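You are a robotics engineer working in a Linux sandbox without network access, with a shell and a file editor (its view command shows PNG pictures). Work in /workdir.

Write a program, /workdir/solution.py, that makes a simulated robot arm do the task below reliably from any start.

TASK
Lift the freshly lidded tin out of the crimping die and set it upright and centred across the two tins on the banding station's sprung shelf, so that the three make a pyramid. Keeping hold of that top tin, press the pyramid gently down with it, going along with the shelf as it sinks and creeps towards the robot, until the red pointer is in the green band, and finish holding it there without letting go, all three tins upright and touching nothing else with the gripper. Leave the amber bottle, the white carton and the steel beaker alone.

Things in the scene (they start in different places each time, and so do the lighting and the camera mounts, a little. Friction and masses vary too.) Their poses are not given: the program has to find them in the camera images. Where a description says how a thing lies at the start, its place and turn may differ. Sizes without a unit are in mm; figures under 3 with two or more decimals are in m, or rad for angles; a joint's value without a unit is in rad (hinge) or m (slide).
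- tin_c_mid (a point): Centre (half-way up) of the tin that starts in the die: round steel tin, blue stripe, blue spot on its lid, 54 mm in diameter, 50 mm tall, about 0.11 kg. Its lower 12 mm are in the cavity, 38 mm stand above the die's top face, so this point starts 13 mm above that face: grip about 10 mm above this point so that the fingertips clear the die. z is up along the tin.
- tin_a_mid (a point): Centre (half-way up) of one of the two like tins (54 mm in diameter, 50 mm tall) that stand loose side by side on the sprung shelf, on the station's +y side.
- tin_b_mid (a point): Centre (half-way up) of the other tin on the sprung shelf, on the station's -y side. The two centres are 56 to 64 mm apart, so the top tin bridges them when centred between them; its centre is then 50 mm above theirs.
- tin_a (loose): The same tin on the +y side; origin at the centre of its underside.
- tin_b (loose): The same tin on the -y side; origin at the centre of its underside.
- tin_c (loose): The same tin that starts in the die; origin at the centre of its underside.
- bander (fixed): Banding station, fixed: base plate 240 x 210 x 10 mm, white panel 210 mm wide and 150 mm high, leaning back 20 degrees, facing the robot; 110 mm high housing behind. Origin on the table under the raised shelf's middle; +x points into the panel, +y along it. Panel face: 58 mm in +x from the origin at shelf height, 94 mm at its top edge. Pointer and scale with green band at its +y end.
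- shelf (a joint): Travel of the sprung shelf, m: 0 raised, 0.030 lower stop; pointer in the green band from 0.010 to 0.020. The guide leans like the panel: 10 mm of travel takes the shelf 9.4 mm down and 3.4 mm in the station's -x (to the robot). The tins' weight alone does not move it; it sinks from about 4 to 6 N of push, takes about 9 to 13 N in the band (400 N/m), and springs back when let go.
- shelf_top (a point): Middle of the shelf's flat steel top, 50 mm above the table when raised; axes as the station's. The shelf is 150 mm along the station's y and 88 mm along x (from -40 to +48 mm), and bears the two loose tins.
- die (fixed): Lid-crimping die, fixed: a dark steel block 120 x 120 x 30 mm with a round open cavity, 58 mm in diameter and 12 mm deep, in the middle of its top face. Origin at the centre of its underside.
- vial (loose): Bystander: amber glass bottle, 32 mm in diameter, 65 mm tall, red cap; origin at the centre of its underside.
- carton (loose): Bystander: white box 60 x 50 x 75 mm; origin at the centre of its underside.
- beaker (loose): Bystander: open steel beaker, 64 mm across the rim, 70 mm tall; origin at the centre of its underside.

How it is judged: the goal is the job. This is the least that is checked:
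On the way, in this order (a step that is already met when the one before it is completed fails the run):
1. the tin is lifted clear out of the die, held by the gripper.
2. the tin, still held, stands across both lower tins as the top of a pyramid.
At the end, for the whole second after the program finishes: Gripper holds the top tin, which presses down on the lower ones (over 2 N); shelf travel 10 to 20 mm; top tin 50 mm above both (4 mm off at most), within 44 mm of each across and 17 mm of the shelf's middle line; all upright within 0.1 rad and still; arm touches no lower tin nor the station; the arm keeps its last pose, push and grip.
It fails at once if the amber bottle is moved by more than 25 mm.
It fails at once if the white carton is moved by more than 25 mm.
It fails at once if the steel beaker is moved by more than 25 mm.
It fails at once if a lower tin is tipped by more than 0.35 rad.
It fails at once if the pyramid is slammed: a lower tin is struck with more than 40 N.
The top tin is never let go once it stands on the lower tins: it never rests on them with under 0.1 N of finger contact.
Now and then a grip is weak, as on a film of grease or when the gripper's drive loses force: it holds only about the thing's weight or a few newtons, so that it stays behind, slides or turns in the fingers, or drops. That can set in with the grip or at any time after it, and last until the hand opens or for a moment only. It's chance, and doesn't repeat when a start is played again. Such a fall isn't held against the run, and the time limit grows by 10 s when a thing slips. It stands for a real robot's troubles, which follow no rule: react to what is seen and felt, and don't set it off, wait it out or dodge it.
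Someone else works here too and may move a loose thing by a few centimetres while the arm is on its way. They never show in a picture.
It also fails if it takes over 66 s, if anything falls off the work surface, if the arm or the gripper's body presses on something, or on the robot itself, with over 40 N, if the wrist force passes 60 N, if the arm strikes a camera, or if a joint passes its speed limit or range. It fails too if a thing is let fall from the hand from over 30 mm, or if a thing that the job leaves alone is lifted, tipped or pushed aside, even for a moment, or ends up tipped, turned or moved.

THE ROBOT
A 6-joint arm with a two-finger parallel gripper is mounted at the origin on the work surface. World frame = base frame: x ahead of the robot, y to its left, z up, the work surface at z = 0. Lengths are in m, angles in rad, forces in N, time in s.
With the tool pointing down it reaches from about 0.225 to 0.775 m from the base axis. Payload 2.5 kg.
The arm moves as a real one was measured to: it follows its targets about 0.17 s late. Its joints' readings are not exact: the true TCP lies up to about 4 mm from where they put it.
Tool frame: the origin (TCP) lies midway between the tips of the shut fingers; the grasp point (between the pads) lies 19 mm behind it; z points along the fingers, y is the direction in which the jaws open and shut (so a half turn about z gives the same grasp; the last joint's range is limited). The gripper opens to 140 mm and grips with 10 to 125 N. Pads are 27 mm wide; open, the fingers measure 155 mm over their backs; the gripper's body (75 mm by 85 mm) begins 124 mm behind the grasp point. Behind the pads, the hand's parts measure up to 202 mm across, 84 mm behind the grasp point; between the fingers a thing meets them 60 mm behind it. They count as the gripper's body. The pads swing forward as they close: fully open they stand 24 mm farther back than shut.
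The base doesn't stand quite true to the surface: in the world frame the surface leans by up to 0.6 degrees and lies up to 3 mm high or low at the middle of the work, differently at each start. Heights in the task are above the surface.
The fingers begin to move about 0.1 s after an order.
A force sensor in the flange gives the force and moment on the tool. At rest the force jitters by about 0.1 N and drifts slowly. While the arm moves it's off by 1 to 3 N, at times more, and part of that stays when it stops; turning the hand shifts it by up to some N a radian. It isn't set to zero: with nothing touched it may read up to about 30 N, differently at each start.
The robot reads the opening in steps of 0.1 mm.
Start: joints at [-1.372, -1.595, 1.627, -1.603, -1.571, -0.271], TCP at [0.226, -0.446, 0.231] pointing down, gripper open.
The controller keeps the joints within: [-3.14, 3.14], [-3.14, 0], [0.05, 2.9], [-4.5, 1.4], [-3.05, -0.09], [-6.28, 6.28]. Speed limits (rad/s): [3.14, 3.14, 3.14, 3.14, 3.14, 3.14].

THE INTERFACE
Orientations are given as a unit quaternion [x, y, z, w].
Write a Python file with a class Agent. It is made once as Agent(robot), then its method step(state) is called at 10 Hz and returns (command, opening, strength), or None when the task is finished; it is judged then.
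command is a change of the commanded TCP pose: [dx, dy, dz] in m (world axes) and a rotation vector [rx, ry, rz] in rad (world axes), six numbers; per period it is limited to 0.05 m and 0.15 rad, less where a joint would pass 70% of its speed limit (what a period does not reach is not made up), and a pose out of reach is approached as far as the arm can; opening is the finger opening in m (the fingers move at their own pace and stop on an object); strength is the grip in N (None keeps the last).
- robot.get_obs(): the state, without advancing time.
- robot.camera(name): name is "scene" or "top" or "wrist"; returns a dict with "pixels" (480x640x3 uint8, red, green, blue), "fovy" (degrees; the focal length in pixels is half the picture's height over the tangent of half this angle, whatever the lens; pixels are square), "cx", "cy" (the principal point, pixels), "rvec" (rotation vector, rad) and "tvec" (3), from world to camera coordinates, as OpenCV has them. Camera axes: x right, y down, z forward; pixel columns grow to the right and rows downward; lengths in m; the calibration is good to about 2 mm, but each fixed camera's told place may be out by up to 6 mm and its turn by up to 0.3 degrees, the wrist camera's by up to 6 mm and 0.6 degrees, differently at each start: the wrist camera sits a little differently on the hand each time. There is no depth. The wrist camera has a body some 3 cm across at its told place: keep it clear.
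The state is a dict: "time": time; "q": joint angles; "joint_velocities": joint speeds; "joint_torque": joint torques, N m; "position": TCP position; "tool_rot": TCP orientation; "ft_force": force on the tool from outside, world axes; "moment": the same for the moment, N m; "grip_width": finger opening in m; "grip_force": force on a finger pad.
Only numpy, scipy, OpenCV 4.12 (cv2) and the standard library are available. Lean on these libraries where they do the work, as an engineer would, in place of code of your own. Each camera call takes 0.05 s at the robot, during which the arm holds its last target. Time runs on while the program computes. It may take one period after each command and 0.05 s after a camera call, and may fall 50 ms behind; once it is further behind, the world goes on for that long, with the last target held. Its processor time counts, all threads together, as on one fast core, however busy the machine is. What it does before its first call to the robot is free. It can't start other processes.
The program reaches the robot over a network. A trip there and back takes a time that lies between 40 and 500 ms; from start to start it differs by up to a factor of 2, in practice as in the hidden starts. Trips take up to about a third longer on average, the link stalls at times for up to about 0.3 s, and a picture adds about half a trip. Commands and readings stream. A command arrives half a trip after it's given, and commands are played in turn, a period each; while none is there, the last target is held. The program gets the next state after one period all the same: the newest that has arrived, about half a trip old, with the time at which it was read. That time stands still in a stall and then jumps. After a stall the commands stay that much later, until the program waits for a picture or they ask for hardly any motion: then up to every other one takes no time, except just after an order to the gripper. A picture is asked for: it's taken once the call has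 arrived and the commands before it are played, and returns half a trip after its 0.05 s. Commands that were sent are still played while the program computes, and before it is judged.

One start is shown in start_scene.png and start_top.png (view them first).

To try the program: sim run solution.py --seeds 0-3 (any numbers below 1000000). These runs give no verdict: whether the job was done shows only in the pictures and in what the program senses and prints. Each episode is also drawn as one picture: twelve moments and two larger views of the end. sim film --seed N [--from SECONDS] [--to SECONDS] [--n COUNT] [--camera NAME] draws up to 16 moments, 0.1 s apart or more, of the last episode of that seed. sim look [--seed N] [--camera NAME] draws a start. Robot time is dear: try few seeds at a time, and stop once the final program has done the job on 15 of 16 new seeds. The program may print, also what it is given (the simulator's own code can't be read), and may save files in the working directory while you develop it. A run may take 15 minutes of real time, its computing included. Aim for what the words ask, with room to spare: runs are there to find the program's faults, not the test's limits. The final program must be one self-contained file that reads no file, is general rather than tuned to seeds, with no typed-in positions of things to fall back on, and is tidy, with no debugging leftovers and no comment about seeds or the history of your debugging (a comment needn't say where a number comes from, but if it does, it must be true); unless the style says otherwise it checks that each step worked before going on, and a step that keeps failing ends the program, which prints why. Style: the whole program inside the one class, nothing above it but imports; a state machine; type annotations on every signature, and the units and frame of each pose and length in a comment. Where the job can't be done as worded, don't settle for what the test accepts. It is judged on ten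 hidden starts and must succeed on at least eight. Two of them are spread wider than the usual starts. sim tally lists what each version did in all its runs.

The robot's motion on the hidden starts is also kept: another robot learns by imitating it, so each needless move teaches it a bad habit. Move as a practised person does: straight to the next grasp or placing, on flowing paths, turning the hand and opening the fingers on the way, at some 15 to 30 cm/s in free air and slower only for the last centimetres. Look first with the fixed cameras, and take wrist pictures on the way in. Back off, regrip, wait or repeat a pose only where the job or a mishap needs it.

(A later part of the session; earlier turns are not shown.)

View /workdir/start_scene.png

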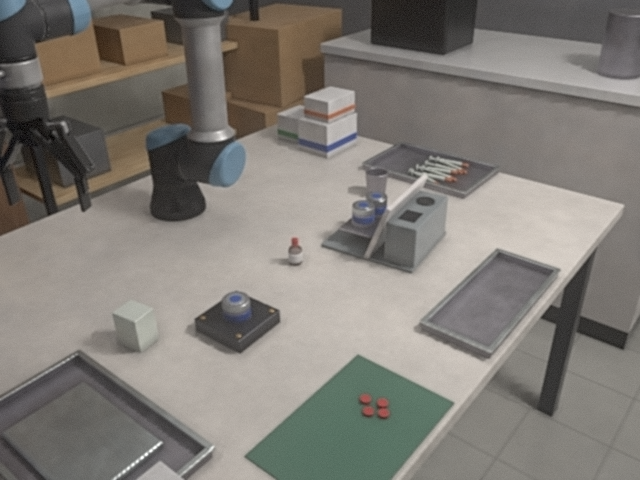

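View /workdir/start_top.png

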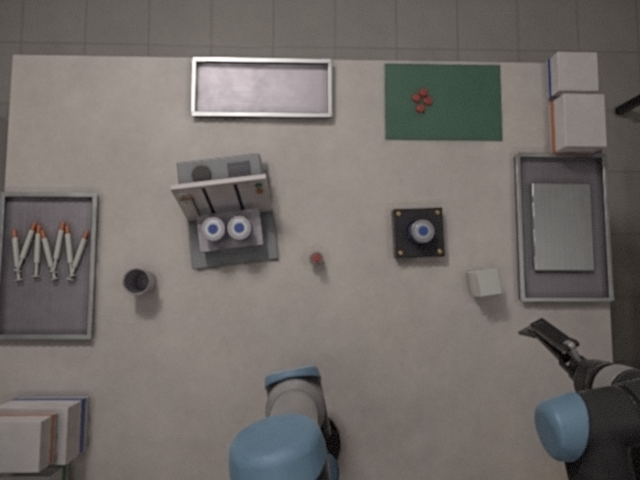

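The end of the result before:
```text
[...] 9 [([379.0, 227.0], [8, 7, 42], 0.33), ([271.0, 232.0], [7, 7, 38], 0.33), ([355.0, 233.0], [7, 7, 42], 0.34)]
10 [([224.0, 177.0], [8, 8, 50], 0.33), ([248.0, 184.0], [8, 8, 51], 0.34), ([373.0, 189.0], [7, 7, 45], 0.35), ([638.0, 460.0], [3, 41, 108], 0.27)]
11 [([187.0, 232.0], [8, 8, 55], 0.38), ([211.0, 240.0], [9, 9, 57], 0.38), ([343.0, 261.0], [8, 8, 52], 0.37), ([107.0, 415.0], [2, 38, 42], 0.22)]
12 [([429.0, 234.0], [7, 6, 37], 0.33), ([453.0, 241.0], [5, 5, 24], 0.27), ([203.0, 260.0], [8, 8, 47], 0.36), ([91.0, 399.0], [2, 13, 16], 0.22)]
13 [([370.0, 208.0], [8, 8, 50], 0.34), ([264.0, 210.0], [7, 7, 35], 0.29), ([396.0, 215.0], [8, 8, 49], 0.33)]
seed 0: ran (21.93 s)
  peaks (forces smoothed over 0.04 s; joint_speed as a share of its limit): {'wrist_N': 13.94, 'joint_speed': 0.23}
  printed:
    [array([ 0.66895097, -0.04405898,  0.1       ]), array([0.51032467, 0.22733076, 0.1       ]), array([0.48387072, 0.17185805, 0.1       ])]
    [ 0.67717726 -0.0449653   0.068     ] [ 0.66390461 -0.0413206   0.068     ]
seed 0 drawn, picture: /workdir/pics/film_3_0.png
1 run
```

```bash
cd /workdir; python3 -c "
import cv2,numpy as np,pickle
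log,pics=pickle.load(open('data/ex.pkl','rb'))
im=[p[1]['pixels'][...,::-1] for p in pics[2:]];print(len(im))
while len(im)%3: im.append(im[0]*0)
cv2.imwrite('dev/m.png',np.vstack([np.hstack(im[i*3:i*3+3]) for i in range(len(im)//3)]))
np.set_printoptions(suppress=True,precision=1,linewidth=200)
for s,p in log: print(round(s['time'],2),p*1000,s['position']*1000,s['ft_force'],round(s['grip_width']*1000,1),round(s['grip_force'],1))
"
```

View /workdir/dev/m.png

```text
15
0.0 [ 228.5 -444.   231.1] [ 226.4 -445.8  231.2] [ 3.2  5.6 -9.4] 140.0 0.0
0.76 [ 234.6 -438.5  230.6] [ 226.4 -445.8  231.2] [ 3.2  5.8 -9.2] 140.0 0.0
0.85 [ 244.3 -429.9  230. ] [ 226.4 -445.8  231.2] [ 3.2  5.5 -9.3] 140.0 0.0
0.96 [ 257.3 -418.3  229.1] [ 226.4 -445.8  231.2] [ 2.8  5.5 -9. ] 140.0 0.0
1.06 [ 273.2 -404.1  228. ] [ 227.4 -444.9  231.1] [ 2.5  5.3 -9.9] 123.9 0.0
1.16 [ 291.8 -387.6  226.7] [ 231.  -441.8  230.8] [ 2.4  4.6 -9.8] 98.9 0.0
1.26 [ 312.6 -369.2  225.2] [ 237.8 -435.7  230.4] [ 2.1  4.9 -9.2] 90.0 0.0
1.36 [ 335.3 -349.   223.7] [ 248.2 -426.7  229.7] [  1.7   6.2 -10.2] 90.0 0.0
1.46 [ 359.6 -327.4  222. ] [ 261.7 -414.9  228.7] [  2.3   4.7 -10.4] 90.0 0.0
1.56 [ 385.  -304.7  220.2] [ 277.8 -400.7  227.7] [ 1.   5.8 -9.6] 90.0 0.0
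1.66 [ 411.4 -281.3  218.4] [ 295.8 -384.9  226.4] [ 2.1  5.7 -9.4] 90.0 0.0
1.76 [ 438.3 -257.4  216.5] [ 316.4 -366.9  225. ] [  1.5   5.8 -10.7] 90.0 0.0
1.86 [ 465.3 -233.4  214.7] [ 339.1 -346.9  223.5] [ 2.3  4.3 -9.9] 90.0 0.0
1.96 [ 492.1 -209.5  212.8] [ 363.3 -325.6  221.8] [ 2.3  4.6 -9.8] 90.0 0.0
2.06 [ 518.5 -186.1  211. ] [ 388.7 -303.2  220.1] [ 1.3  5.5 -9.7] 90.0 0.0
2.16 [ 544.  -163.4  209.2] [ 414.9 -280.   218.3] [  0.5   5.9 -10.2] 90.0 0.0
2.26 [ 568.2 -141.8  207.5] [ 441.6 -256.3  216.5] [ 1.3  6.1 -8.8] 90.0 0.0
2.36 [ 590.9 -121.7  206. ] [ 468.4 -232.5  214.7] [ -0.    6.2 -10.3] 90.0 0.0
2.46 [ 611.7 -103.2  204.5] [ 495.  -208.8  213. ] [  0.7   5.8 -10.3] 90.0 0.0
2.56 [630.3 -86.7 203.2] [ 521.1 -185.6  211.2] [ 0.6  5.6 -8.9] 90.0 0.0
2.65 [646.2 -72.5 202.1] [ 544.2 -164.9  209.6] [ 0.8  5.5 -9.8] 90.0 0.0
2.76 [659.3 -60.9 201.2] [ 570.1 -141.7  207.8] [  1.5   7.  -10.8] 90.0 0.0
2.85 [669.  -52.3 200.6] [ 590.7 -123.3  206.4] [ 0.3  4.3 -9.1] 90.0 0.0
2.95 [675.1 -46.8 200.1] [ 611.2 -104.8  204.9] [ 0.5  5.7 -8.8] 90.0 0.0
3.06 [677.2 -45.  200. ] [630.9 -87.  203.5] [ 0.9  5.6 -9.1] 90.0 0.0
3.16 [677.2 -45.  200. ] [646.4 -73.  202.3] [ -0.4   5.4 -10.5] 90.0 0.0
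3.26 [677.2 -45.  200. ] [658.9 -61.7 201.4] [ 0.4  6.  -9.4] 90.0 0.0
3.36 [677.2 -45.  200. ] [668.  -53.3 200.6] [ -0.7   4.5 -10. ] 90.0 0.0
3.46 [677.2 -45.  195.7] [673.5 -48.2 200.3] [-0.8  6.1 -8.9] 90.0 0.0
3.95 [677.2 -45.  184.4] [677.2 -45.  200. ] [ -1.    5.  -10.1] 90.0 0.0
4.04 [677.2 -45.  168.4] [677.2 -45.  200. ] [ -0.8   5.2 -10. ] 90.0 0.0
4.15 [677.2 -45.  150. ] [677.2 -45.  199.9] [-1.4  5.5 -9.6] 90.0 0.0
4.25 [677.2 -45.  131.6] [677.3 -45.  197.9] [-0.2  4.9 -8.5] 90.0 0.0
4.35 [677.2 -45.  115.6] [677.4 -45.  191.4] [-0.8  4.4 -9.4] 90.0 0.0
4.44 [677.2 -45.  104.3] [677.5 -45.  180.7] [-0.1  4.8 -8.6] 90.0 0.0
4.54 [677.2 -45.  100. ] [677.6 -45.1 165.3] [-0.1  6.2 -9.2] 90.0 0.0
4.65 [677.2 -45.  100. ] [677.5 -45.1 146.4] [ 0.1  5.2 -9.8] 90.0 0.0
5.14 [677.2 -45.  100. ] [677.1 -45.  100.6] [-0.9  4.9 -9.8] 90.0 0.0
5.24 [677.2 -45.  100. ] [677.2 -45.  100.2] [-0.9  4.9 -8.9] 90.0 0.0
5.33 [676.9 -44.8  97.8] [677.2 -45.  100.1] [-0.8  4.8 -8.8] 90.0 0.0
5.83 [676.1 -44.3  92. ] [677.2 -45.  100. ] [-0.8  5.  -9.1] 90.0 0.0
5.93 [674.9 -43.7  83.7] [677.2 -45.  100. ] [-0.7  5.4 -9.3] 90.0 0.0
6.03 [673.5 -42.9  73.7] [677.2 -45.  100. ] [-0.6  5.  -8.9] 90.0 0.0
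6.12 [672.  -42.1  63.3] [677.1 -44.9  99.1] [-0.6  5.2 -9. ] 90.0 0.0
6.23 [670.6 -41.3  53.3] [676.6 -44.6  95.6] [-0.7  4.6 -8.7] 90.0 0.0
6.33 [669.4 -40.6  45. ] [675.9 -44.2  90.1] [-0.8  5.  -8.2] 90.0 0.0
6.42 [668.6 -40.2  39.2] [674.8 -43.6  81.9] [-1.3  5.2 -9.5] 90.0 0.0
6.53 [668.3 -40.   37. ] [673.3 -42.7  71.5] [-1.   4.4 -9.1] 90.0 0.0
6.63 [668.3 -40.   37. ] [671.9 -42.   61.5] [-0.7  5.6 -9.2] 90.0 0.0
6.73 [668.3 -40.   37. ] [670.5 -41.2  52.3] [-0.3  4.9 -9.4] 90.0 0.0
6.83 [668.3 -40.   37. ] [669.4 -40.6  44.8] [-0.7  5.3 -9.8] 90.0 0.0
6.92 [668.3 -40.   37. ] [668.7 -40.2  40.3] [-0.9  6.  -9.2] 90.0 0.0
7.42 [668.3 -40.   37. ] [668.3 -40.   37. ] [-0.8  5.5 -9.6] 90.0 0.0
7.53 [668.3 -40.   37. ] [668.3 -40.   37. ] [-0.5  5.4 -9.5] 90.0 0.0
7.62 [668.3 -40.   37. ] [668.3 -40.   37. ] [-0.6  5.5 -9.8] 90.0 0.0
7.72 [668.3 -40.   37. ] [668.3 -40.   37. ] [-0.1  5.6 -9.5] 76.0 0.0
7.83 [668.3 -40.   37. ] [668.5 -40.1  37.3] [-0.   4.4 -6.6] 52.3 40.4
7.92 [668.3 -40.   37. ] [668.5 -40.1  37.3] [-0.5  5.4 -6.6] 52.3 40.9
8.02 [668.3 -40.   37. ] [668.5 -40.1  37.3] [-0.3  4.8 -6.2] 52.3 40.9
8.12 [668.3 -40.   37. ] [668.5 -40.1  37.3] [-0.4  5.  -6.6] 52.3 40.9
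8.22 [668.3 -40.   37. ] [668.5 -40.1  37.3] [-0.2  4.7 -6.4] 52.3 40.9
8.32 [668.3 -40.   37. ] [668.5 -40.1  37.3] [-0.3  4.5 -6.6] 52.3 40.9
8.42 [668.3 -40.   37. ] [668.5 -40.1  37.3] [-0.1  5.1 -6.6] 52.3 40.9
8.52 [668.3 -40.   40.7] [668.5 -40.1  37.3] [-0.5  4.9 -6.8] 52.3 40.9
9.02 [668.3 -40.   50.8] [668.5 -40.1  37.3] [-0.2  5.1 -6.4] 52.3 40.9
9.12 [668.3 -40.   65.7] [668.5 -40.1  37.3] [-0.3  4.8 -6.8] 52.3 40.9
9.21 [668.3 -40.   83.8] [668.5 -40.1  37.4] [-0.1  4.7 -8.4] 52.3 40.7
9.31 [668.3 -40.  103.5] [668.1 -39.9  38.4] [ -0.4   4.7 -11.5] 52.3 40.5
9.42 [668.3 -40.  123.2] [668.  -39.9  44.4] [ -0.6   4.8 -12.2] 52.3 40.5
9.45 [668.3 -40.  141.3] [668.  -39.9  47.5] [ -0.5   5.3 -11.8] 52.3 40.5
9.61 [668.3 -40.  156.2] [668.3 -40.   68.8] [  0.6   4.5 -10.8] 52.3 40.5
9.72 [668.3 -40.  166.3] [668.4 -40.   87.9] [ -1.1   5.1 -12.3] 52.3 40.5
9.82 [668.3 -40.  170. ] [668.6 -40.1 107. ] [  0.2   5.6 -11.6] 52.3 40.5
9.92 [666.7 -38.1 170. ] [668.6 -40.1 125.8] [ -0.5   5.7 -11.1] 52.3 40.5
10.41 [662.3 -32.7 170. ] [668.3 -40.  169.3] [ -0.8   5.4 -11. ] 52.3 40.5
10.51 [655.2 -24.1 170. ] [668.3 -40.  169.7] [ -0.4   5.6 -11.2] 52.3 40.5
10.61 [645.8 -12.8 170. ] [668.2 -39.9 169.8] [ -0.3   5.  -11.4] 52.3 40.5
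10.7 [634.5   0.8 170. ] [667.5 -39.1 169.8] [  0.6   4.9 -10.7] 52.3 40.5
10.81 [621.6  16.4 170. ] [664.8 -35.9 169.7] [ -0.2   4.  -10.5] 52.3 40.5
10.91 [607.4  33.6 170. ] [659.8 -29.9 169.8] [  1.3   4.2 -11.3] 52.3 40.5
11.0 [592.2  51.9 170. ] [653.2 -21.7 169.8] [  0.6   4.5 -11.9] 52.3 40.5
11.1 [576.3  71.  170. ] [643.8 -10.3 169.9] [ -0.    3.2 -11.5] 52.3 40.5
11.21 [560.1  90.6 170. ] [631.6   4.6 169.9] [ -0.3   5.6 -11.6] 52.3 40.5
11.31 [544.  110.1 170. ] [618.6  20.4 170. ] [ -0.1   4.1 -10.9] 52.3 40.5
11.41 [528.1 129.2 170. ] [604.4  37.7 170. ] [  0.6   3.6 -12.3] 52.3 40.5
11.51 [512.9 147.6 170. ] [589.3  56.1 170.1] [  0.1   4.9 -12.3] 52.3 40.5
11.61 [498.7 164.7 170. ] [573.5  75.2 170.1] [ -1.1   4.4 -10.8] 52.3 40.5
11.71 [485.8 180.3 170. ] [557.5  94.6 170.1] [  0.    4.6 -10.5] 52.3 40.5
11.81 [474.5 194.  170. ] [541.5 113.9 170.1] [ -0.8   4.6 -10.8] 52.3 40.5
11.91 [465.1 205.3 170. ] [525.9 132.7 170.1] [  0.5   5.1 -10.2] 52.3 40.5
12.01 [458.  213.8 170. ] [511.  150.6 170. ] [ -0.6   4.1 -12. ] 52.3 40.5
12.11 [453.5 219.2 170. ] [497.1 167.3 170. ] [  0.    5.2 -10.5] 52.3 40.5
12.21 [452.  221.1 170. ] [484.6 182.3 170. ] [ -0.6   4.6 -10.2] 52.3 40.5
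12.3 [453.8 220.2 167.9] [474.5 194.3 170. ] [ -1.    5.9 -11.5] 52.3 40.5
13.57 [458.3 218.1 163. ] [451.9 221.1 169.9] [  0.4   4.8 -11.1] 52.3 40.5
13.67 [463.7 215.5 157. ] [451.9 221.1 169.9] [  0.5   5.2 -10.9] 52.3 40.5
13.78 [468.1 213.4 152.1] [452.  221.  169.8] [ -0.1   5.2 -10.5] 52.3 40.5
13.88 [470.  212.5 150. ] [452.9 220.7 168.9] [ -1.   6. -10.] 52.3 40.5
13.97 [471.8 211.7 149.1] [455.3 219.6 166.3] [-2.1  5.6 -9.5] 52.3 40.5
14.47 [476.4 209.5 146.8] [469.6 212.6 150.1] [ -0.5   5.  -10.6] 52.3 40.5
14.57 [482.6 206.5 143.7] [469.8 212.5 149.9] [ -0.7   5.  -10.4] 52.3 40.5
14.68 [489.4 203.3 140.3] [470.  212.5 149.9] [ -0.8   5.2 -10.8] 52.3 40.5
14.78 [495.7 200.3 137.2] [470.8 212.1 149.5] [ -0.8   5.4 -10.5] 52.3 40.5
14.87 [500.3 198.1 134.9] [473.2 211.  148.3] [ -1.5   5.3 -11. ] 52.3 40.5
14.97 [502.  197.2 134. ] [478.2 208.6 145.8] [ -1.4   6.  -10.9] 52.3 40.5
15.07 [501.4 197.5 132.1] [484.2 205.8 142.9] [ -1.3   5.4 -10. ] 52.3 40.5
15.57 [500.8 197.9 130.1] [501.6 197.3 134. ] [ -0.8   5.1 -11.1] 52.3 40.5
15.67 [500.1 198.2 128.2] [501.8 197.3 133.9] [ -0.8   5.2 -11.3] 52.3 40.5
15.77 [499.5 198.5 126.3] [501.9 197.3 133.9] [ -0.6   5.  -10.7] 52.3 40.5
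15.87 [498.8 198.8 124.3] [501.7 197.4 133.1] [ -0.9   5.7 -10.8] 52.3 40.5
15.97 [498.2 199.1 122.4] [501.2 197.6 131.6] [ -0.4   6.  -10.9] 52.3 40.5
16.06 [497.6 199.4 120.5] [500.6 197.9 129.9] [ -0.    5.3 -10.8] 52.3 40.5
16.17 [496.9 199.7 118.5] [500.  198.2 127.9] [ -0.4   5.3 -10.7] 52.3 40.5
16.27 [496.3 200.  116.6] [499.3 198.5 126. ] [ -0.4   4.8 -10. ] 52.3 40.5
16.36 [495.7 200.3 114.7] [498.8 198.8 124.2] [ -0.7   5.1 -10.2] 52.3 40.5
16.4 [495.  200.6 112.7] [498.5 198.9 123.4] [ -1.3   4.8 -10.5] 52.3 40.5
16.57 [494.4 200.9 110.8] [497.4 199.4 120.2] [  0.1   5.8 -10.6] 52.3 40.5
16.66 [493.8 201.2 108.9] [497.2 199.6 118.8] [-1.3  4.6 -3.8] 52.3 41.0
16.77 [493.1 201.5 106.9] [496.6 199.9 116.9] [-1.5  4.1 -3.4] 52.3 41.1
16.87 [492.5 201.8 105. ] [496.  200.2 115. ] [-0.8  4.  -2.2] 52.3 41.2
16.97 [492.5 201.8 105. ] [495.4 200.5 113.1] [-1.6  3.  -1.6] 52.3 41.2
17.07 [492.5 201.8 105. ] [494.8 200.8 111.3] [-1.2  3.3 -0.1] 52.3 41.3
17.17 [492.5 201.8 105. ] [494.2 201.1 109.4] [-1.6  3.4  0.9] 52.3 41.4
17.27 [492.5 201.8 105. ] [493.6 201.4 107.6] [-1.5  3.1  0.8] 52.3 41.4
17.37 [492.5 201.8 105. ] [493.2 201.5 106.4] [-1.5  2.8  1. ] 52.3 41.4
17.46 [492.5 201.8 105. ] [493.1 201.6 106. ] [-1.7  2.8  1.2] 52.3 41.5
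17.57 [492.5 201.8 105. ] [493.1 201.6 105.9] [-1.8  2.6  0.6] 52.3 41.5
17.67 [492.5 201.8 105. ] [493.1 201.6 105.9] [-2.   2.1  1.4] 52.3 41.5
17.76 [492.5 201.8 105. ] [493.1 201.6 105.8] [-2.   2.4  1.3] 52.3 41.5
17.87 [492.5 201.8 105. ] [493.1 201.6 105.8] [-1.9  2.1  1.2] 52.3 41.5
17.97 [492.1 202.  103.8] [493.1 201.6 105.8] [-2.1  2.1  1. ] 52.3 41.5
19.23 [491.7 202.2 102.6] [493.1 201.6 105.8] [-1.6  2.2  1.4] 52.3 41.5
19.32 [491.3 202.4 101.4] [493.1 201.6 105.8] [-1.8  2.7  0.9] 52.3 41.5
19.43 [490.9 202.5 100.2] [493.1 201.6 105.8] [-1.9  2.5  1.3] 52.3 41.5
19.52 [490.5 202.7  99. ] [492.9 201.7 105.4] [-1.5  2.2  1.8] 52.3 41.5
19.62 [490.5 202.7  99. ] [492.7 201.8 104.5] [-1.3  3.3  2.5] 52.3 41.6
19.73 [490.5 202.7  99. ] [492.3 202.  103.4] [-1.7  3.1  3.5] 52.3 41.6
19.82 [490.5 202.7  99. ] [492.  202.2 102.2] [-2.2  2.7  3.6] 52.3 41.6
19.93 [490.5 202.7  99. ] [491.6 202.4 101.1] [-1.7  2.7  4.3] 52.3 41.7
20.02 [490.5 202.7  99. ] [491.3 202.5 100.4] [-2.   3.   4.6] 52.3 41.7
20.12 [490.5 202.7  99. ] [491.3 202.5 100.1] [-2.2  3.   4.7] 52.3 41.7
```

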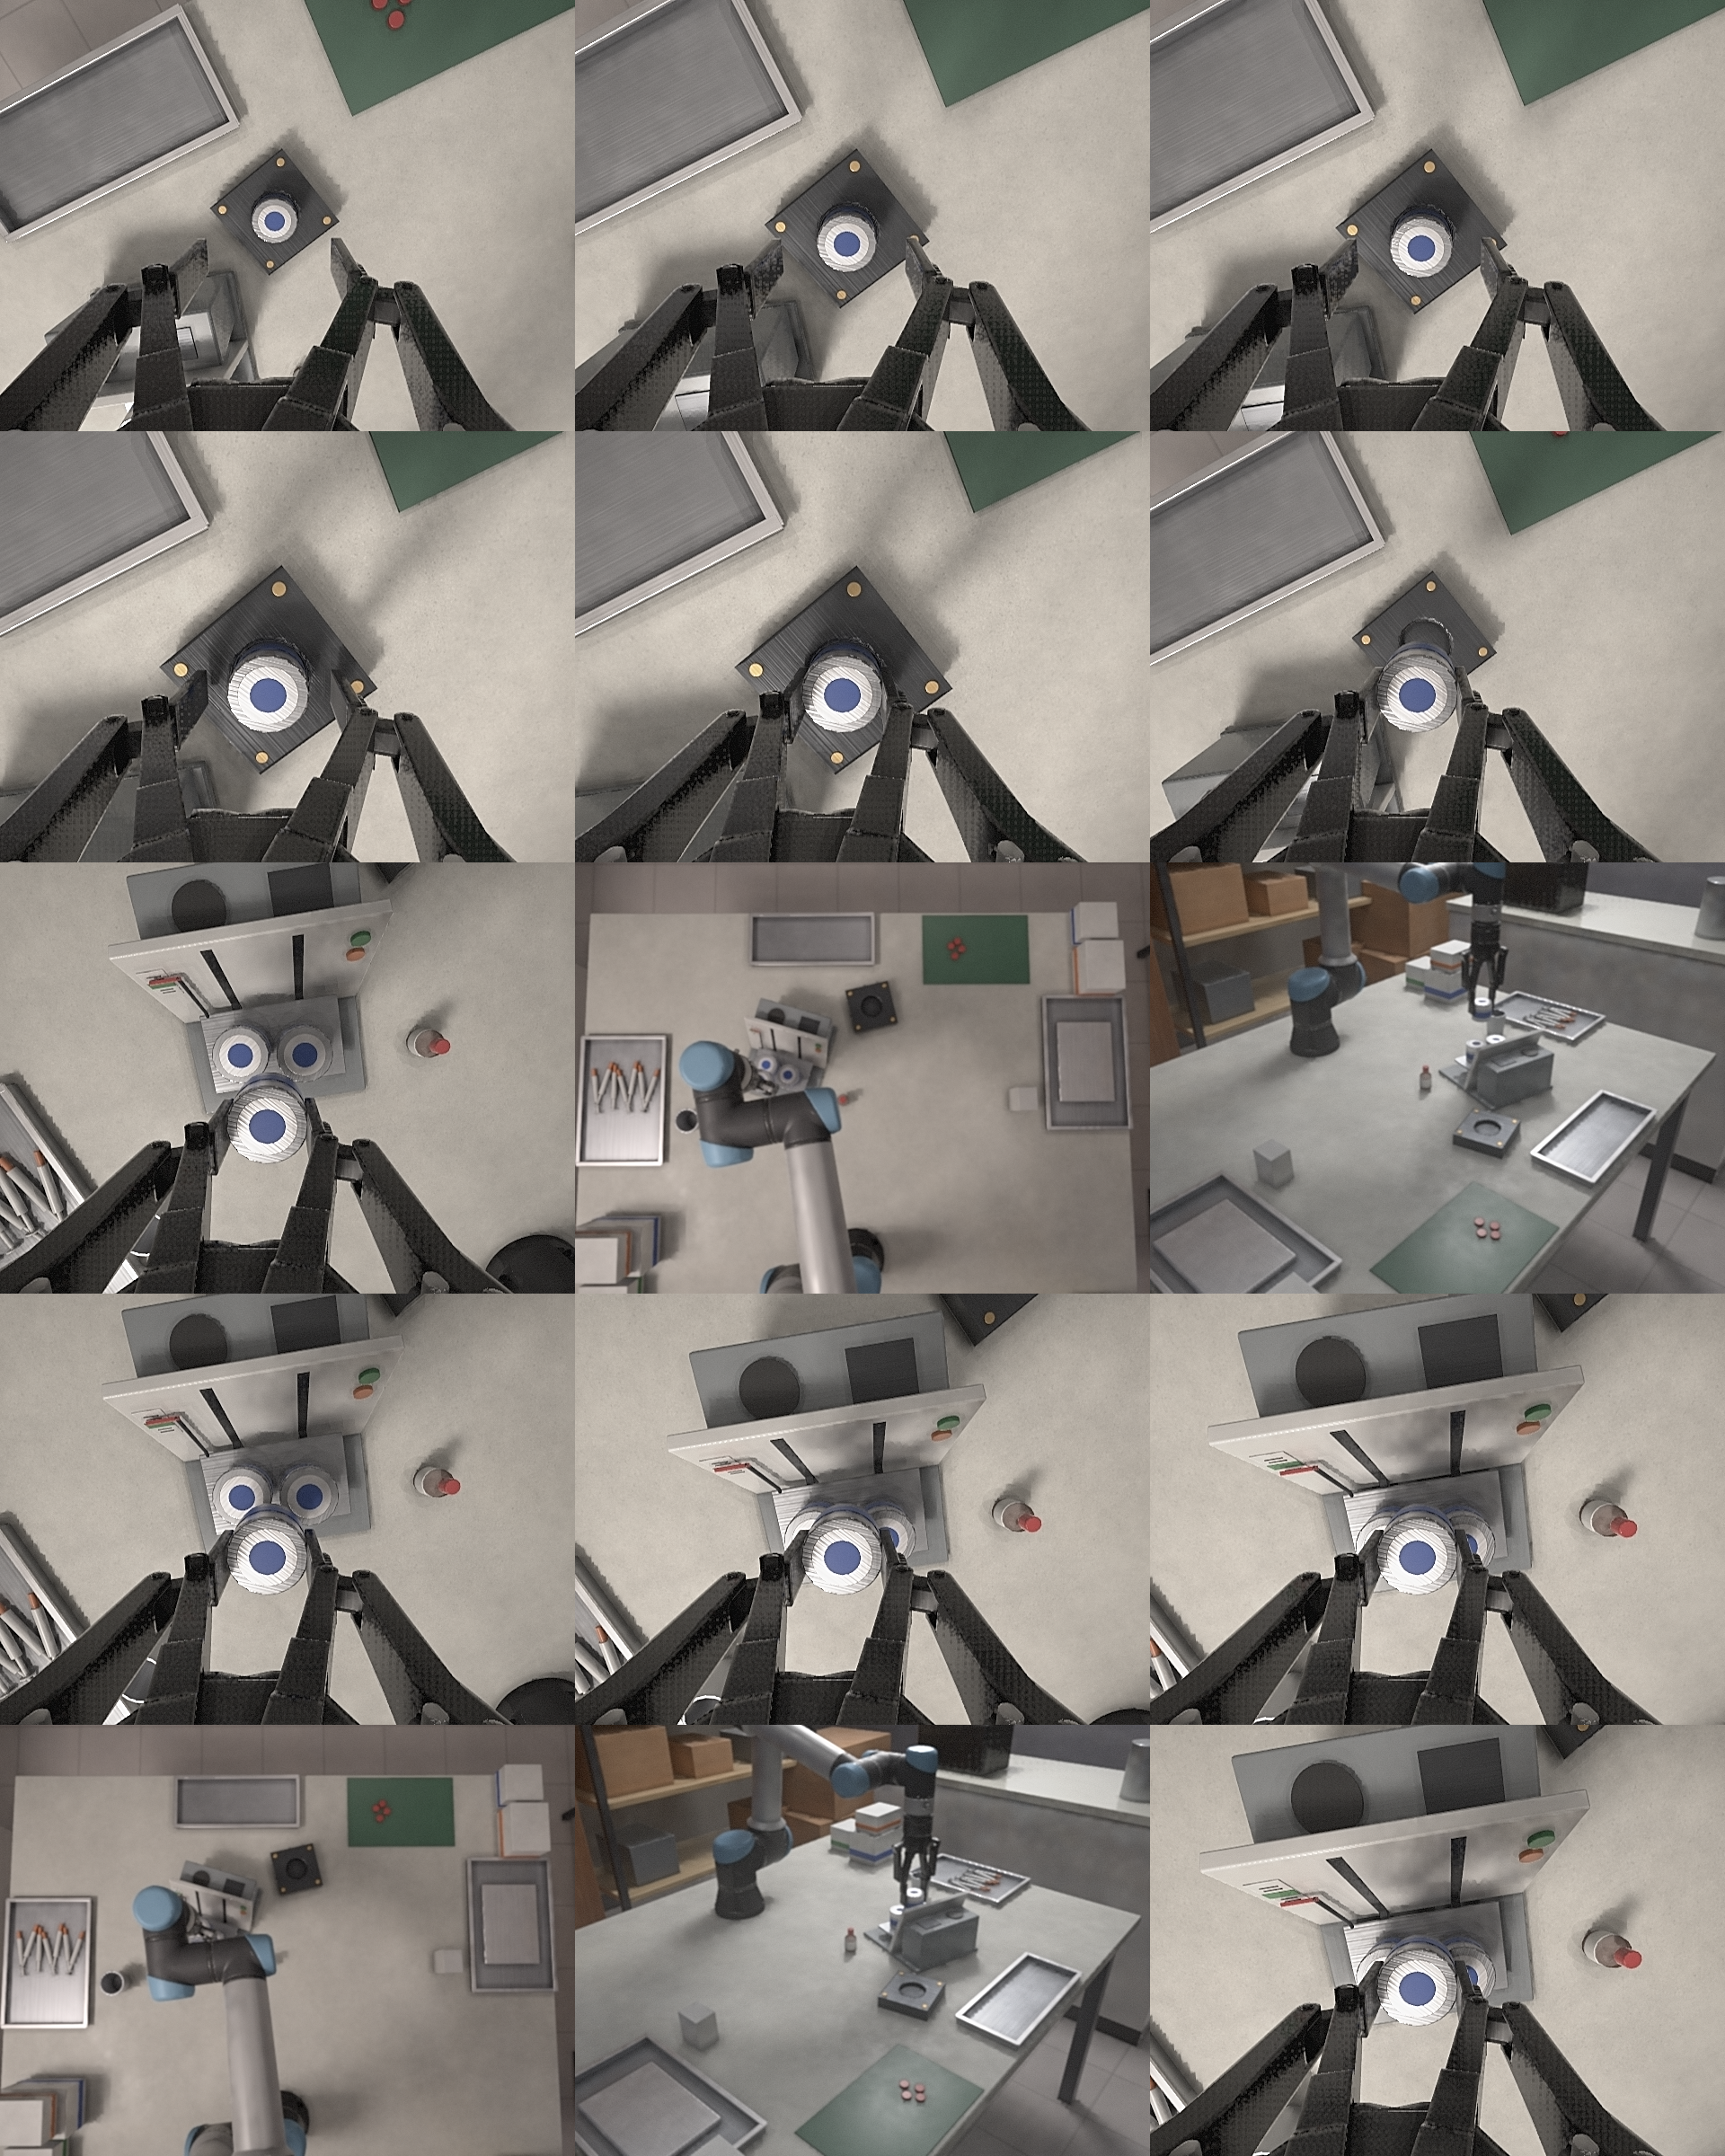

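```bash
cd /workdir; cat > dev/geo.py <<'E'
import cv2,numpy as np,pickle
from scipy.spatial.transform import Rotation as R
np.set_printoptions(suppress=True,precision=2,linewidth=200)
log,pics=pickle.load(open('data/ex.pkl','rb'))
def cam(c):
    Rc=R.from_rotvec(c['rvec']).as_matrix();o=-Rc.T@c['tvec']
    Rt=Rc.T@np.array([[ 0.001,-0.975,-0.221],[1,.001,.001],[-.001,-.221,.975]]).T
    return Rc,o+Rt@np.array([3.4,-3.1,1.])/1000,240/np.tan(np.radians(c['fovy'])/2),Rt,o-Rt@[0.0727,0.01701,-0.22359]
def bp(c,u,z):
    Rc,o,f,_,_=cam(c);u=np.atleast_2d(u)
    d=np.c_[(u-[c['cx'],c['cy']])/f,np.ones(len(u))]@Rc;return o+d*((z-o[2])/d[:,2])[:,None]
for i,(n,c,st,p) in enumerate(pics):
    if n!='wrist':continue
    im=cv2.GaussianBlur(c['pixels'].astype(np.float32),(0,0),.8);r,g,b=cv2.split(im);bl=(b-(r+g)/2)/(b+20)
    N,l,s,ce=cv2.connectedComponentsWithStats((bl>.17).astype(np.uint8))
    tcp=cam(c)[4];print(i,'tcp',tcp*1000,st['position']*1000,p*1000)
    for k in range(1,N):
        if s[k,4]>150 and s[k,4]>.68*s[k,2]*s[k,3] and .8<s[k,2]/s[k,3]<1.25:
            z=.068 if i<7 else (.1 if ce[k][1]<260 else tcp[2]+.031)
            v,u=np.nonzero(l==k);P=bp(c,np.c_[u,v],z)
            print('   ',ce[k],s[k,4],bl[l==k].mean().round(2),P.mean(0)*1000,4000*np.sqrt(np.linalg.eigvalsh(np.cov(P[:,:2].T))))
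cr=[]
for i,(x,y) in ((8,(130,90)),(11,(130,90)),(12,(130,150)),(13,(100,160)),(16,(90,150))):
    cr.append(cv2.resize(pics[i][1]['pixels'][y:y+90,x:x+110,::-1],None,fx=5,fy=5,interpolation=cv2.INTER_CUBIC))
cr.append(cr[0]*0)
cv2.imwrite('dev/z.png',np.vstack([np.hstack(cr[:3]),np.hstack(cr[3:])]))
cv2.imwrite('dev/m.png',cv2.resize(pics[11][1]['pixels'][:360,80:480,::-1],None,fx=4,fy=4,interpolation=cv2.INTER_CUBIC))
E
python3 dev/geo.py
```

View /workdir/dev/z.png

View /workdir/dev/m.png

```text
1 tcp [ 226.37 -445.78  231.29] [ 226.36 -445.83  231.2 ] [ 226.36 -445.83  231.2 ]
2 tcp [676.91 -45.11 200.06] [677.14 -45.   200.  ] [677.18 -44.97 200.  ]
    [305.24 245.88] 344 0.29 [669.09 -39.09  68.  ] [22.56 22.89]
3 tcp [677.17 -44.92 112.36] [677.1  -44.95 102.04] [677.18 -44.97 100.  ]
    [302.32 271.26] 593 0.29 [668.57 -40.07  68.  ] [22.87 23.17]
4 tcp [677.15 -44.91 100.09] [677.18 -44.97 100.  ] [677.18 -44.97 100.  ]
    [301.66 276.16] 645 0.28 [668.48 -40.14  68.  ] [22.88 23.15]
5 tcp [668.29 -39.94  37.29] [668.31 -39.99  37.03] [668.31 -39.99  37.  ]
    [298.11 293.69] 1135 0.28 [668.26 -40.78  68.  ] [23.32 23.5 ]
6 tcp [668.5  -40.01  37.41] [668.53 -40.07  37.32] [668.31 -39.99  37.  ]
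    [297.15 293.58] 1133 0.28 [668.72 -40.33  68.  ] [23.31 23.49]
7 tcp [668.58 -40.   158.82] [668.43 -40.02 167.86] [668.31 -39.99 170.  ]
    [297.13 293.57] 1137 0.28 [668.95 -40.41 189.82] [23.28 23.5 ]
8 tcp [457.07 215.09 170.05] [452.86 219.99 169.93] [451.97 221.12 170.  ]
    [339.   213.91] 550 0.3 [474.59 173.38 100.  ] [22.86 23.05]
    [267.12 214.56] 546 0.29 [500.71 229.69 100.  ] [22.72 23.04]
    [297.17 293.56] 1112 0.26 [457.45 214.66 201.05] [23.   23.27]
11 tcp [465.42 214.69 154.89] [469.07 212.86 150.71] [470.02 212.51 150.  ]
    [344.09 225.88] 601 0.3 [474.42 173.14 100.  ] [22.93 23.11]
    [268.86 226.7 ] 592 0.29 [500.46 229.5  100.  ] [22.77 22.95]
    [297.18 293.49] 1113 0.26 [465.85 214.23 185.89] [23.03 23.26]
12 tcp [496.9  199.67 136.44] [501.03 197.63 134.26] [502.03 197.24 134.  ]
    [297.2  293.47] 1115 0.26 [497.34 199.2  167.44] [23.03 23.3 ]
13 tcp [493.05 201.68 105.93] [493.07 201.62 105.84] [492.5  201.79 105.  ]
    [297.23 293.44] 1115 0.26 [493.41 201.18 136.93] [23.02 23.29]
16 tcp [491.21 202.56 100.13] [491.23 202.5  100.03] [490.53 202.73  99.  ]
    [297.24 293.44] 1117 0.26 [491.56 202.06 131.13] [23.06 23.28]
```

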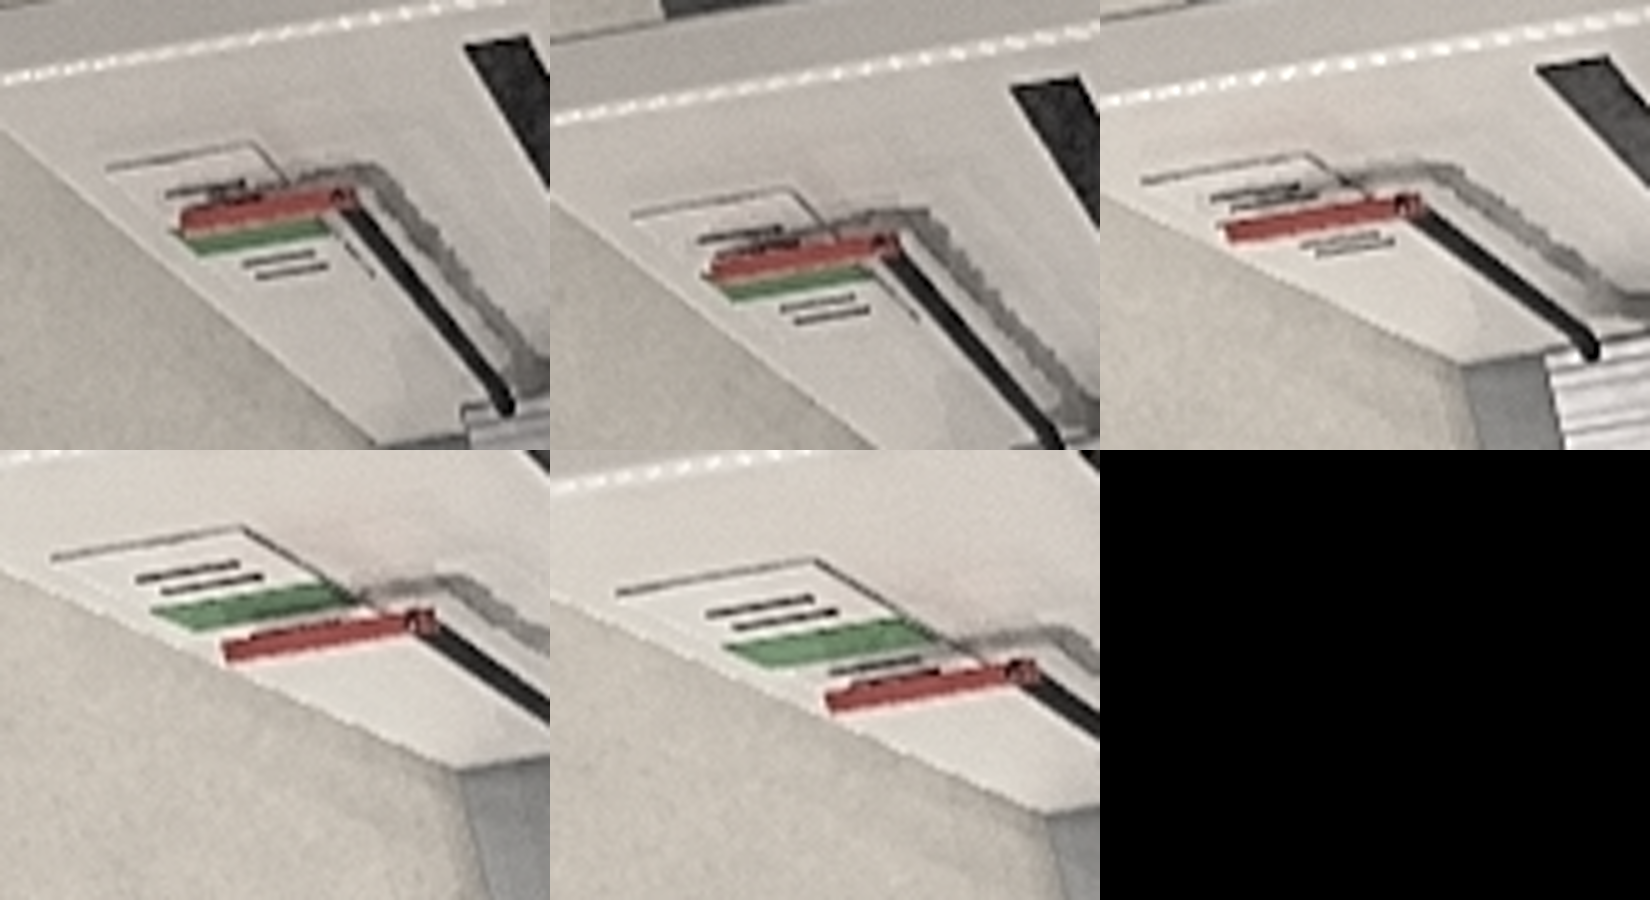

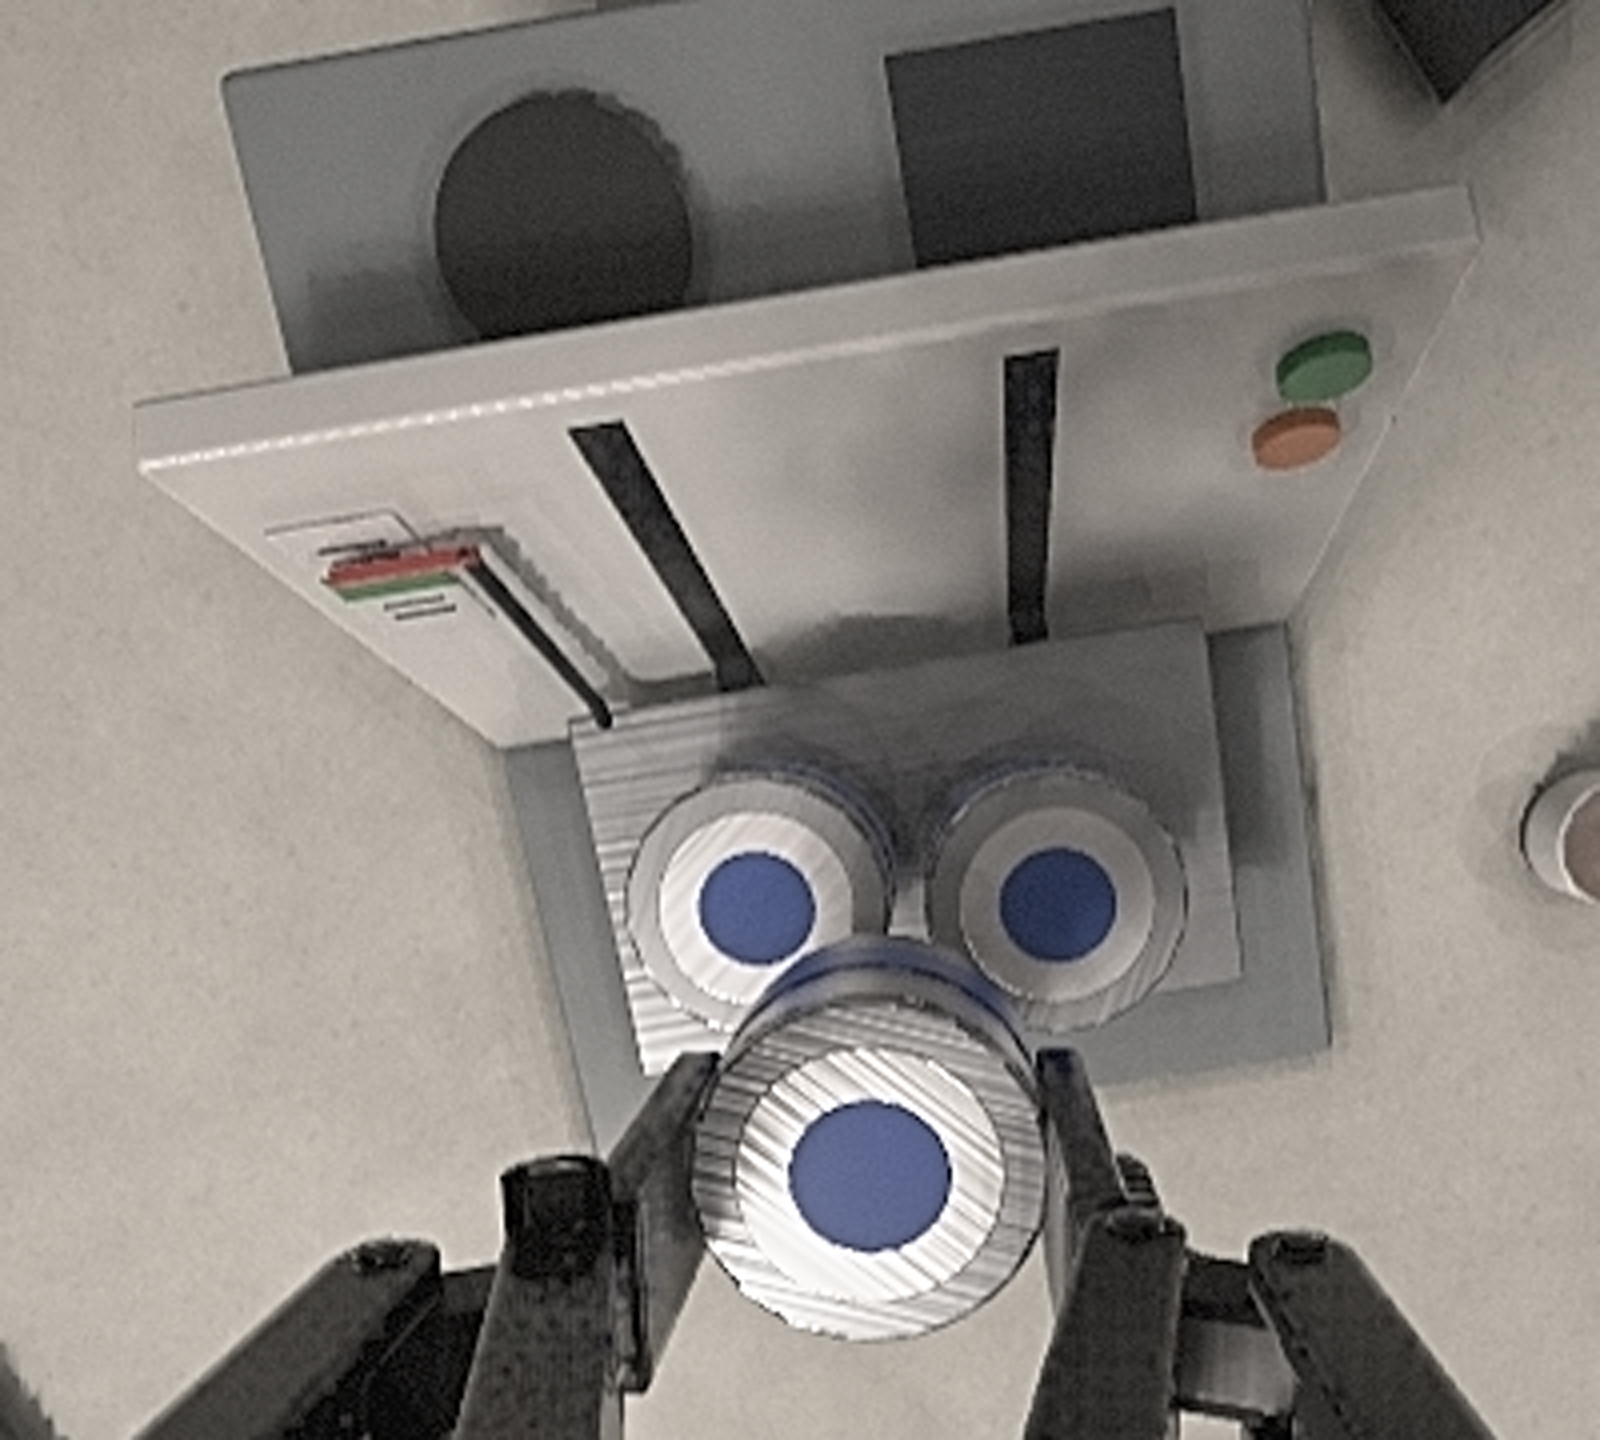

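```bash
cd /workdir; cat > dev/geo2.py <<'E'
exec(open('dev/geo.py').read().split('for i,(n')[0])
from scipy.optimize import least_squares
c=pics[11][1];U=lambda *a:np.array(a)/4+[80-.375,-.375]
sh=bp(c,U((570,722),(1203,618),(1240,975)),.05);print(sh*1000,np.linalg.norm(np.diff(sh,axis=0),axis=1)*1000)
tp=bp(c,U((140,468),(1480,238)),.149);print(tp*1000,np.linalg.norm(tp[0]-tp[1])*1000)
d=sh[0]-sh[1];yaw=np.arctan2(-d[0],d[1]);d=tp[0]-tp[1];print(yaw,np.arctan2(-d[0],d[1]))
Rs=R.from_rotvec([0,0,yaw]).as_matrix();o=(sh[0]+sh[1])/2-Rs@[.048,0,.05];print(o*1000,(tp-o)@Rs*1000)
n=np.array([-np.cos(.349),0,np.sin(.349)]);up=np.array([np.sin(.349),0,np.cos(.349)]);p0=np.array([.058,0,.05])
def panel(c,u,off=0):
    Rc,oc,f,_,_=cam(c);u=np.atleast_2d(u);d=np.c_[(u-[c['cx'],c['cy']])/f,np.ones(len(u))]@Rc@Rs;oc=(oc-o)@Rs
    return oc+d*((off+(p0-oc)@n)/(d@n))[:,None]
print(panel(c,U((568,430),(624,421),(1005,357),(1058,348),(722,690),(765,684),(1012,645),(1047,638),(140,468),(1480,238)))*1000)
print((bp(c,U((222,78),(290,372),(1325,200)),.11)-o)@Rs*1000,(bp(c,U((1332,1046),(1288,622),(500,748)),.01)-o)@Rs*1000)
print((np.array([[.47442,.17314,.1],[.50046,.2295,.1],[.6685,-.04,0]])-o)@Rs*1000)
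for i in (8,11,12,13,16):
    c=pics[i][1];im=cv2.GaussianBlur(c['pixels'].astype(np.float32),(0,0),.6);r,g,b=cv2.split(im)
    for nm,m in (('red',(r-np.maximum(g,b))/(r+20)>.22),('green',(g-np.maximum(r,b))/(g+20)>.1)):
        v,u=np.nonzero(m);P=panel(c,np.c_[u,v],.001);k=(P[:,1]>.06)&(P[:,1]<.105)&(P[:,2]>.04)&(P[:,2]<.14)
        if k.sum():print(i,nm,k.sum(),[round(np.median((panel(c,np.c_[u,v][k],off)-p0)@up)*1000,1) for off in (.001,.003,.005,.007)],np.percentile(P[k,1],[2,98])*1000)
c=pics[4][1];im=c['pixels'].astype(float);r,g,b=cv2.split(im);N,l,s,ce=cv2.connectedComponentsWithStats(((r-b)>60).astype(np.uint8));P=bp(c,ce[1:][s[1:,4]>30],.031);print(P*1000)
c=pics[2][1];im=c['pixels'].astype(float);r,g,b=cv2.split(im);N,l,s,ce=cv2.connectedComponentsWithStats((((r-b)>50)&(g-b>30)).astype(np.uint8));P=bp(c,ce[1:][s[1:,4]>20],.031);print(P*1000,P.mean(0)*1000)
E
python3 dev/geo2.py
```

```text
[[554.18 259.67  50.  ]
 [511.89 115.19  50.  ]
 [429.55 140.56  50.  ]] [150.55  86.15]
[[610.26 274.53 149.  ]
 [550.5   71.04 149.  ]] 212.0815662378696
-0.2847383469033969 -0.28566517615617076
[486.97 200.91  -0.  ] [[  97.65  105.29  149.  ]
 [  97.46 -106.8   149.  ]]
[[  93.02   37.81  146.22]
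 [  92.96   28.75  146.06]
 [  92.82  -32.63  145.68]
 [  92.81  -41.09  145.66]
 [  49.67   42.35   27.1 ]
 [  49.41   31.49   26.4 ]
 [  49.02  -31.39   25.33]
 [  49.32  -40.27   26.15]
 [  96.31  101.88  155.27]
 [  96.19 -104.51  154.94]]
[[166.2   93.56 110.  ]
 [117.77  94.59 110.  ]
 [116.38 -95.03 110.  ]] [[ -73.1  -103.91   10.  ]
 [  43.42 -103.98   10.  ]
 [  44.22  106.66   10.  ]]
[[  -4.24  -30.18  100.  ]
 [   4.92   31.23  100.  ]
 [ 241.9  -180.22    0.  ]]
8 red 164 [np.float64(70.5), np.float64(74.2), np.float64(77.9), np.float64(81.6)] [68.1  93.01]
8 green 19 [np.float64(60.9), np.float64(64.7), np.float64(68.6), np.float64(72.4)] [78.36 93.32]
11 red 176 [np.float64(70.1), np.float64(74.0), np.float64(77.9), np.float64(81.8)] [67.88 93.27]
12 red 158 [np.float64(64.1), np.float64(69.9), np.float64(75.7), np.float64(81.5)] [69.9  96.62]
13 red 189 [np.float64(48.6), np.float64(54.5), np.float64(60.3), np.float64(66.2)] [69.89 97.89]
13 green 111 [np.float64(63.9), np.float64(69.4), np.float64(74.8), np.float64(80.2)] [76.17 94.64]
16 red 195 [np.float64(42.7), np.float64(48.5), np.float64(54.3), np.float64(60.2)] [70.34 97.51]
16 green 154 [np.float64(64.0), np.float64(69.3), np.float64(74.6), np.float64(79.8)] [75.58 94.78]
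[[727.03 -75.02  31.  ]
 [704.45  20.09  31.  ]
 [609.62  -2.86  31.  ]]
[[727.25 -73.66  31.  ]
 [704.85  20.77  31.  ]
 [633.27 -96.16  31.  ]
 [610.3   -1.64  31.  ]] [668.92 -37.67  31.  ]
```

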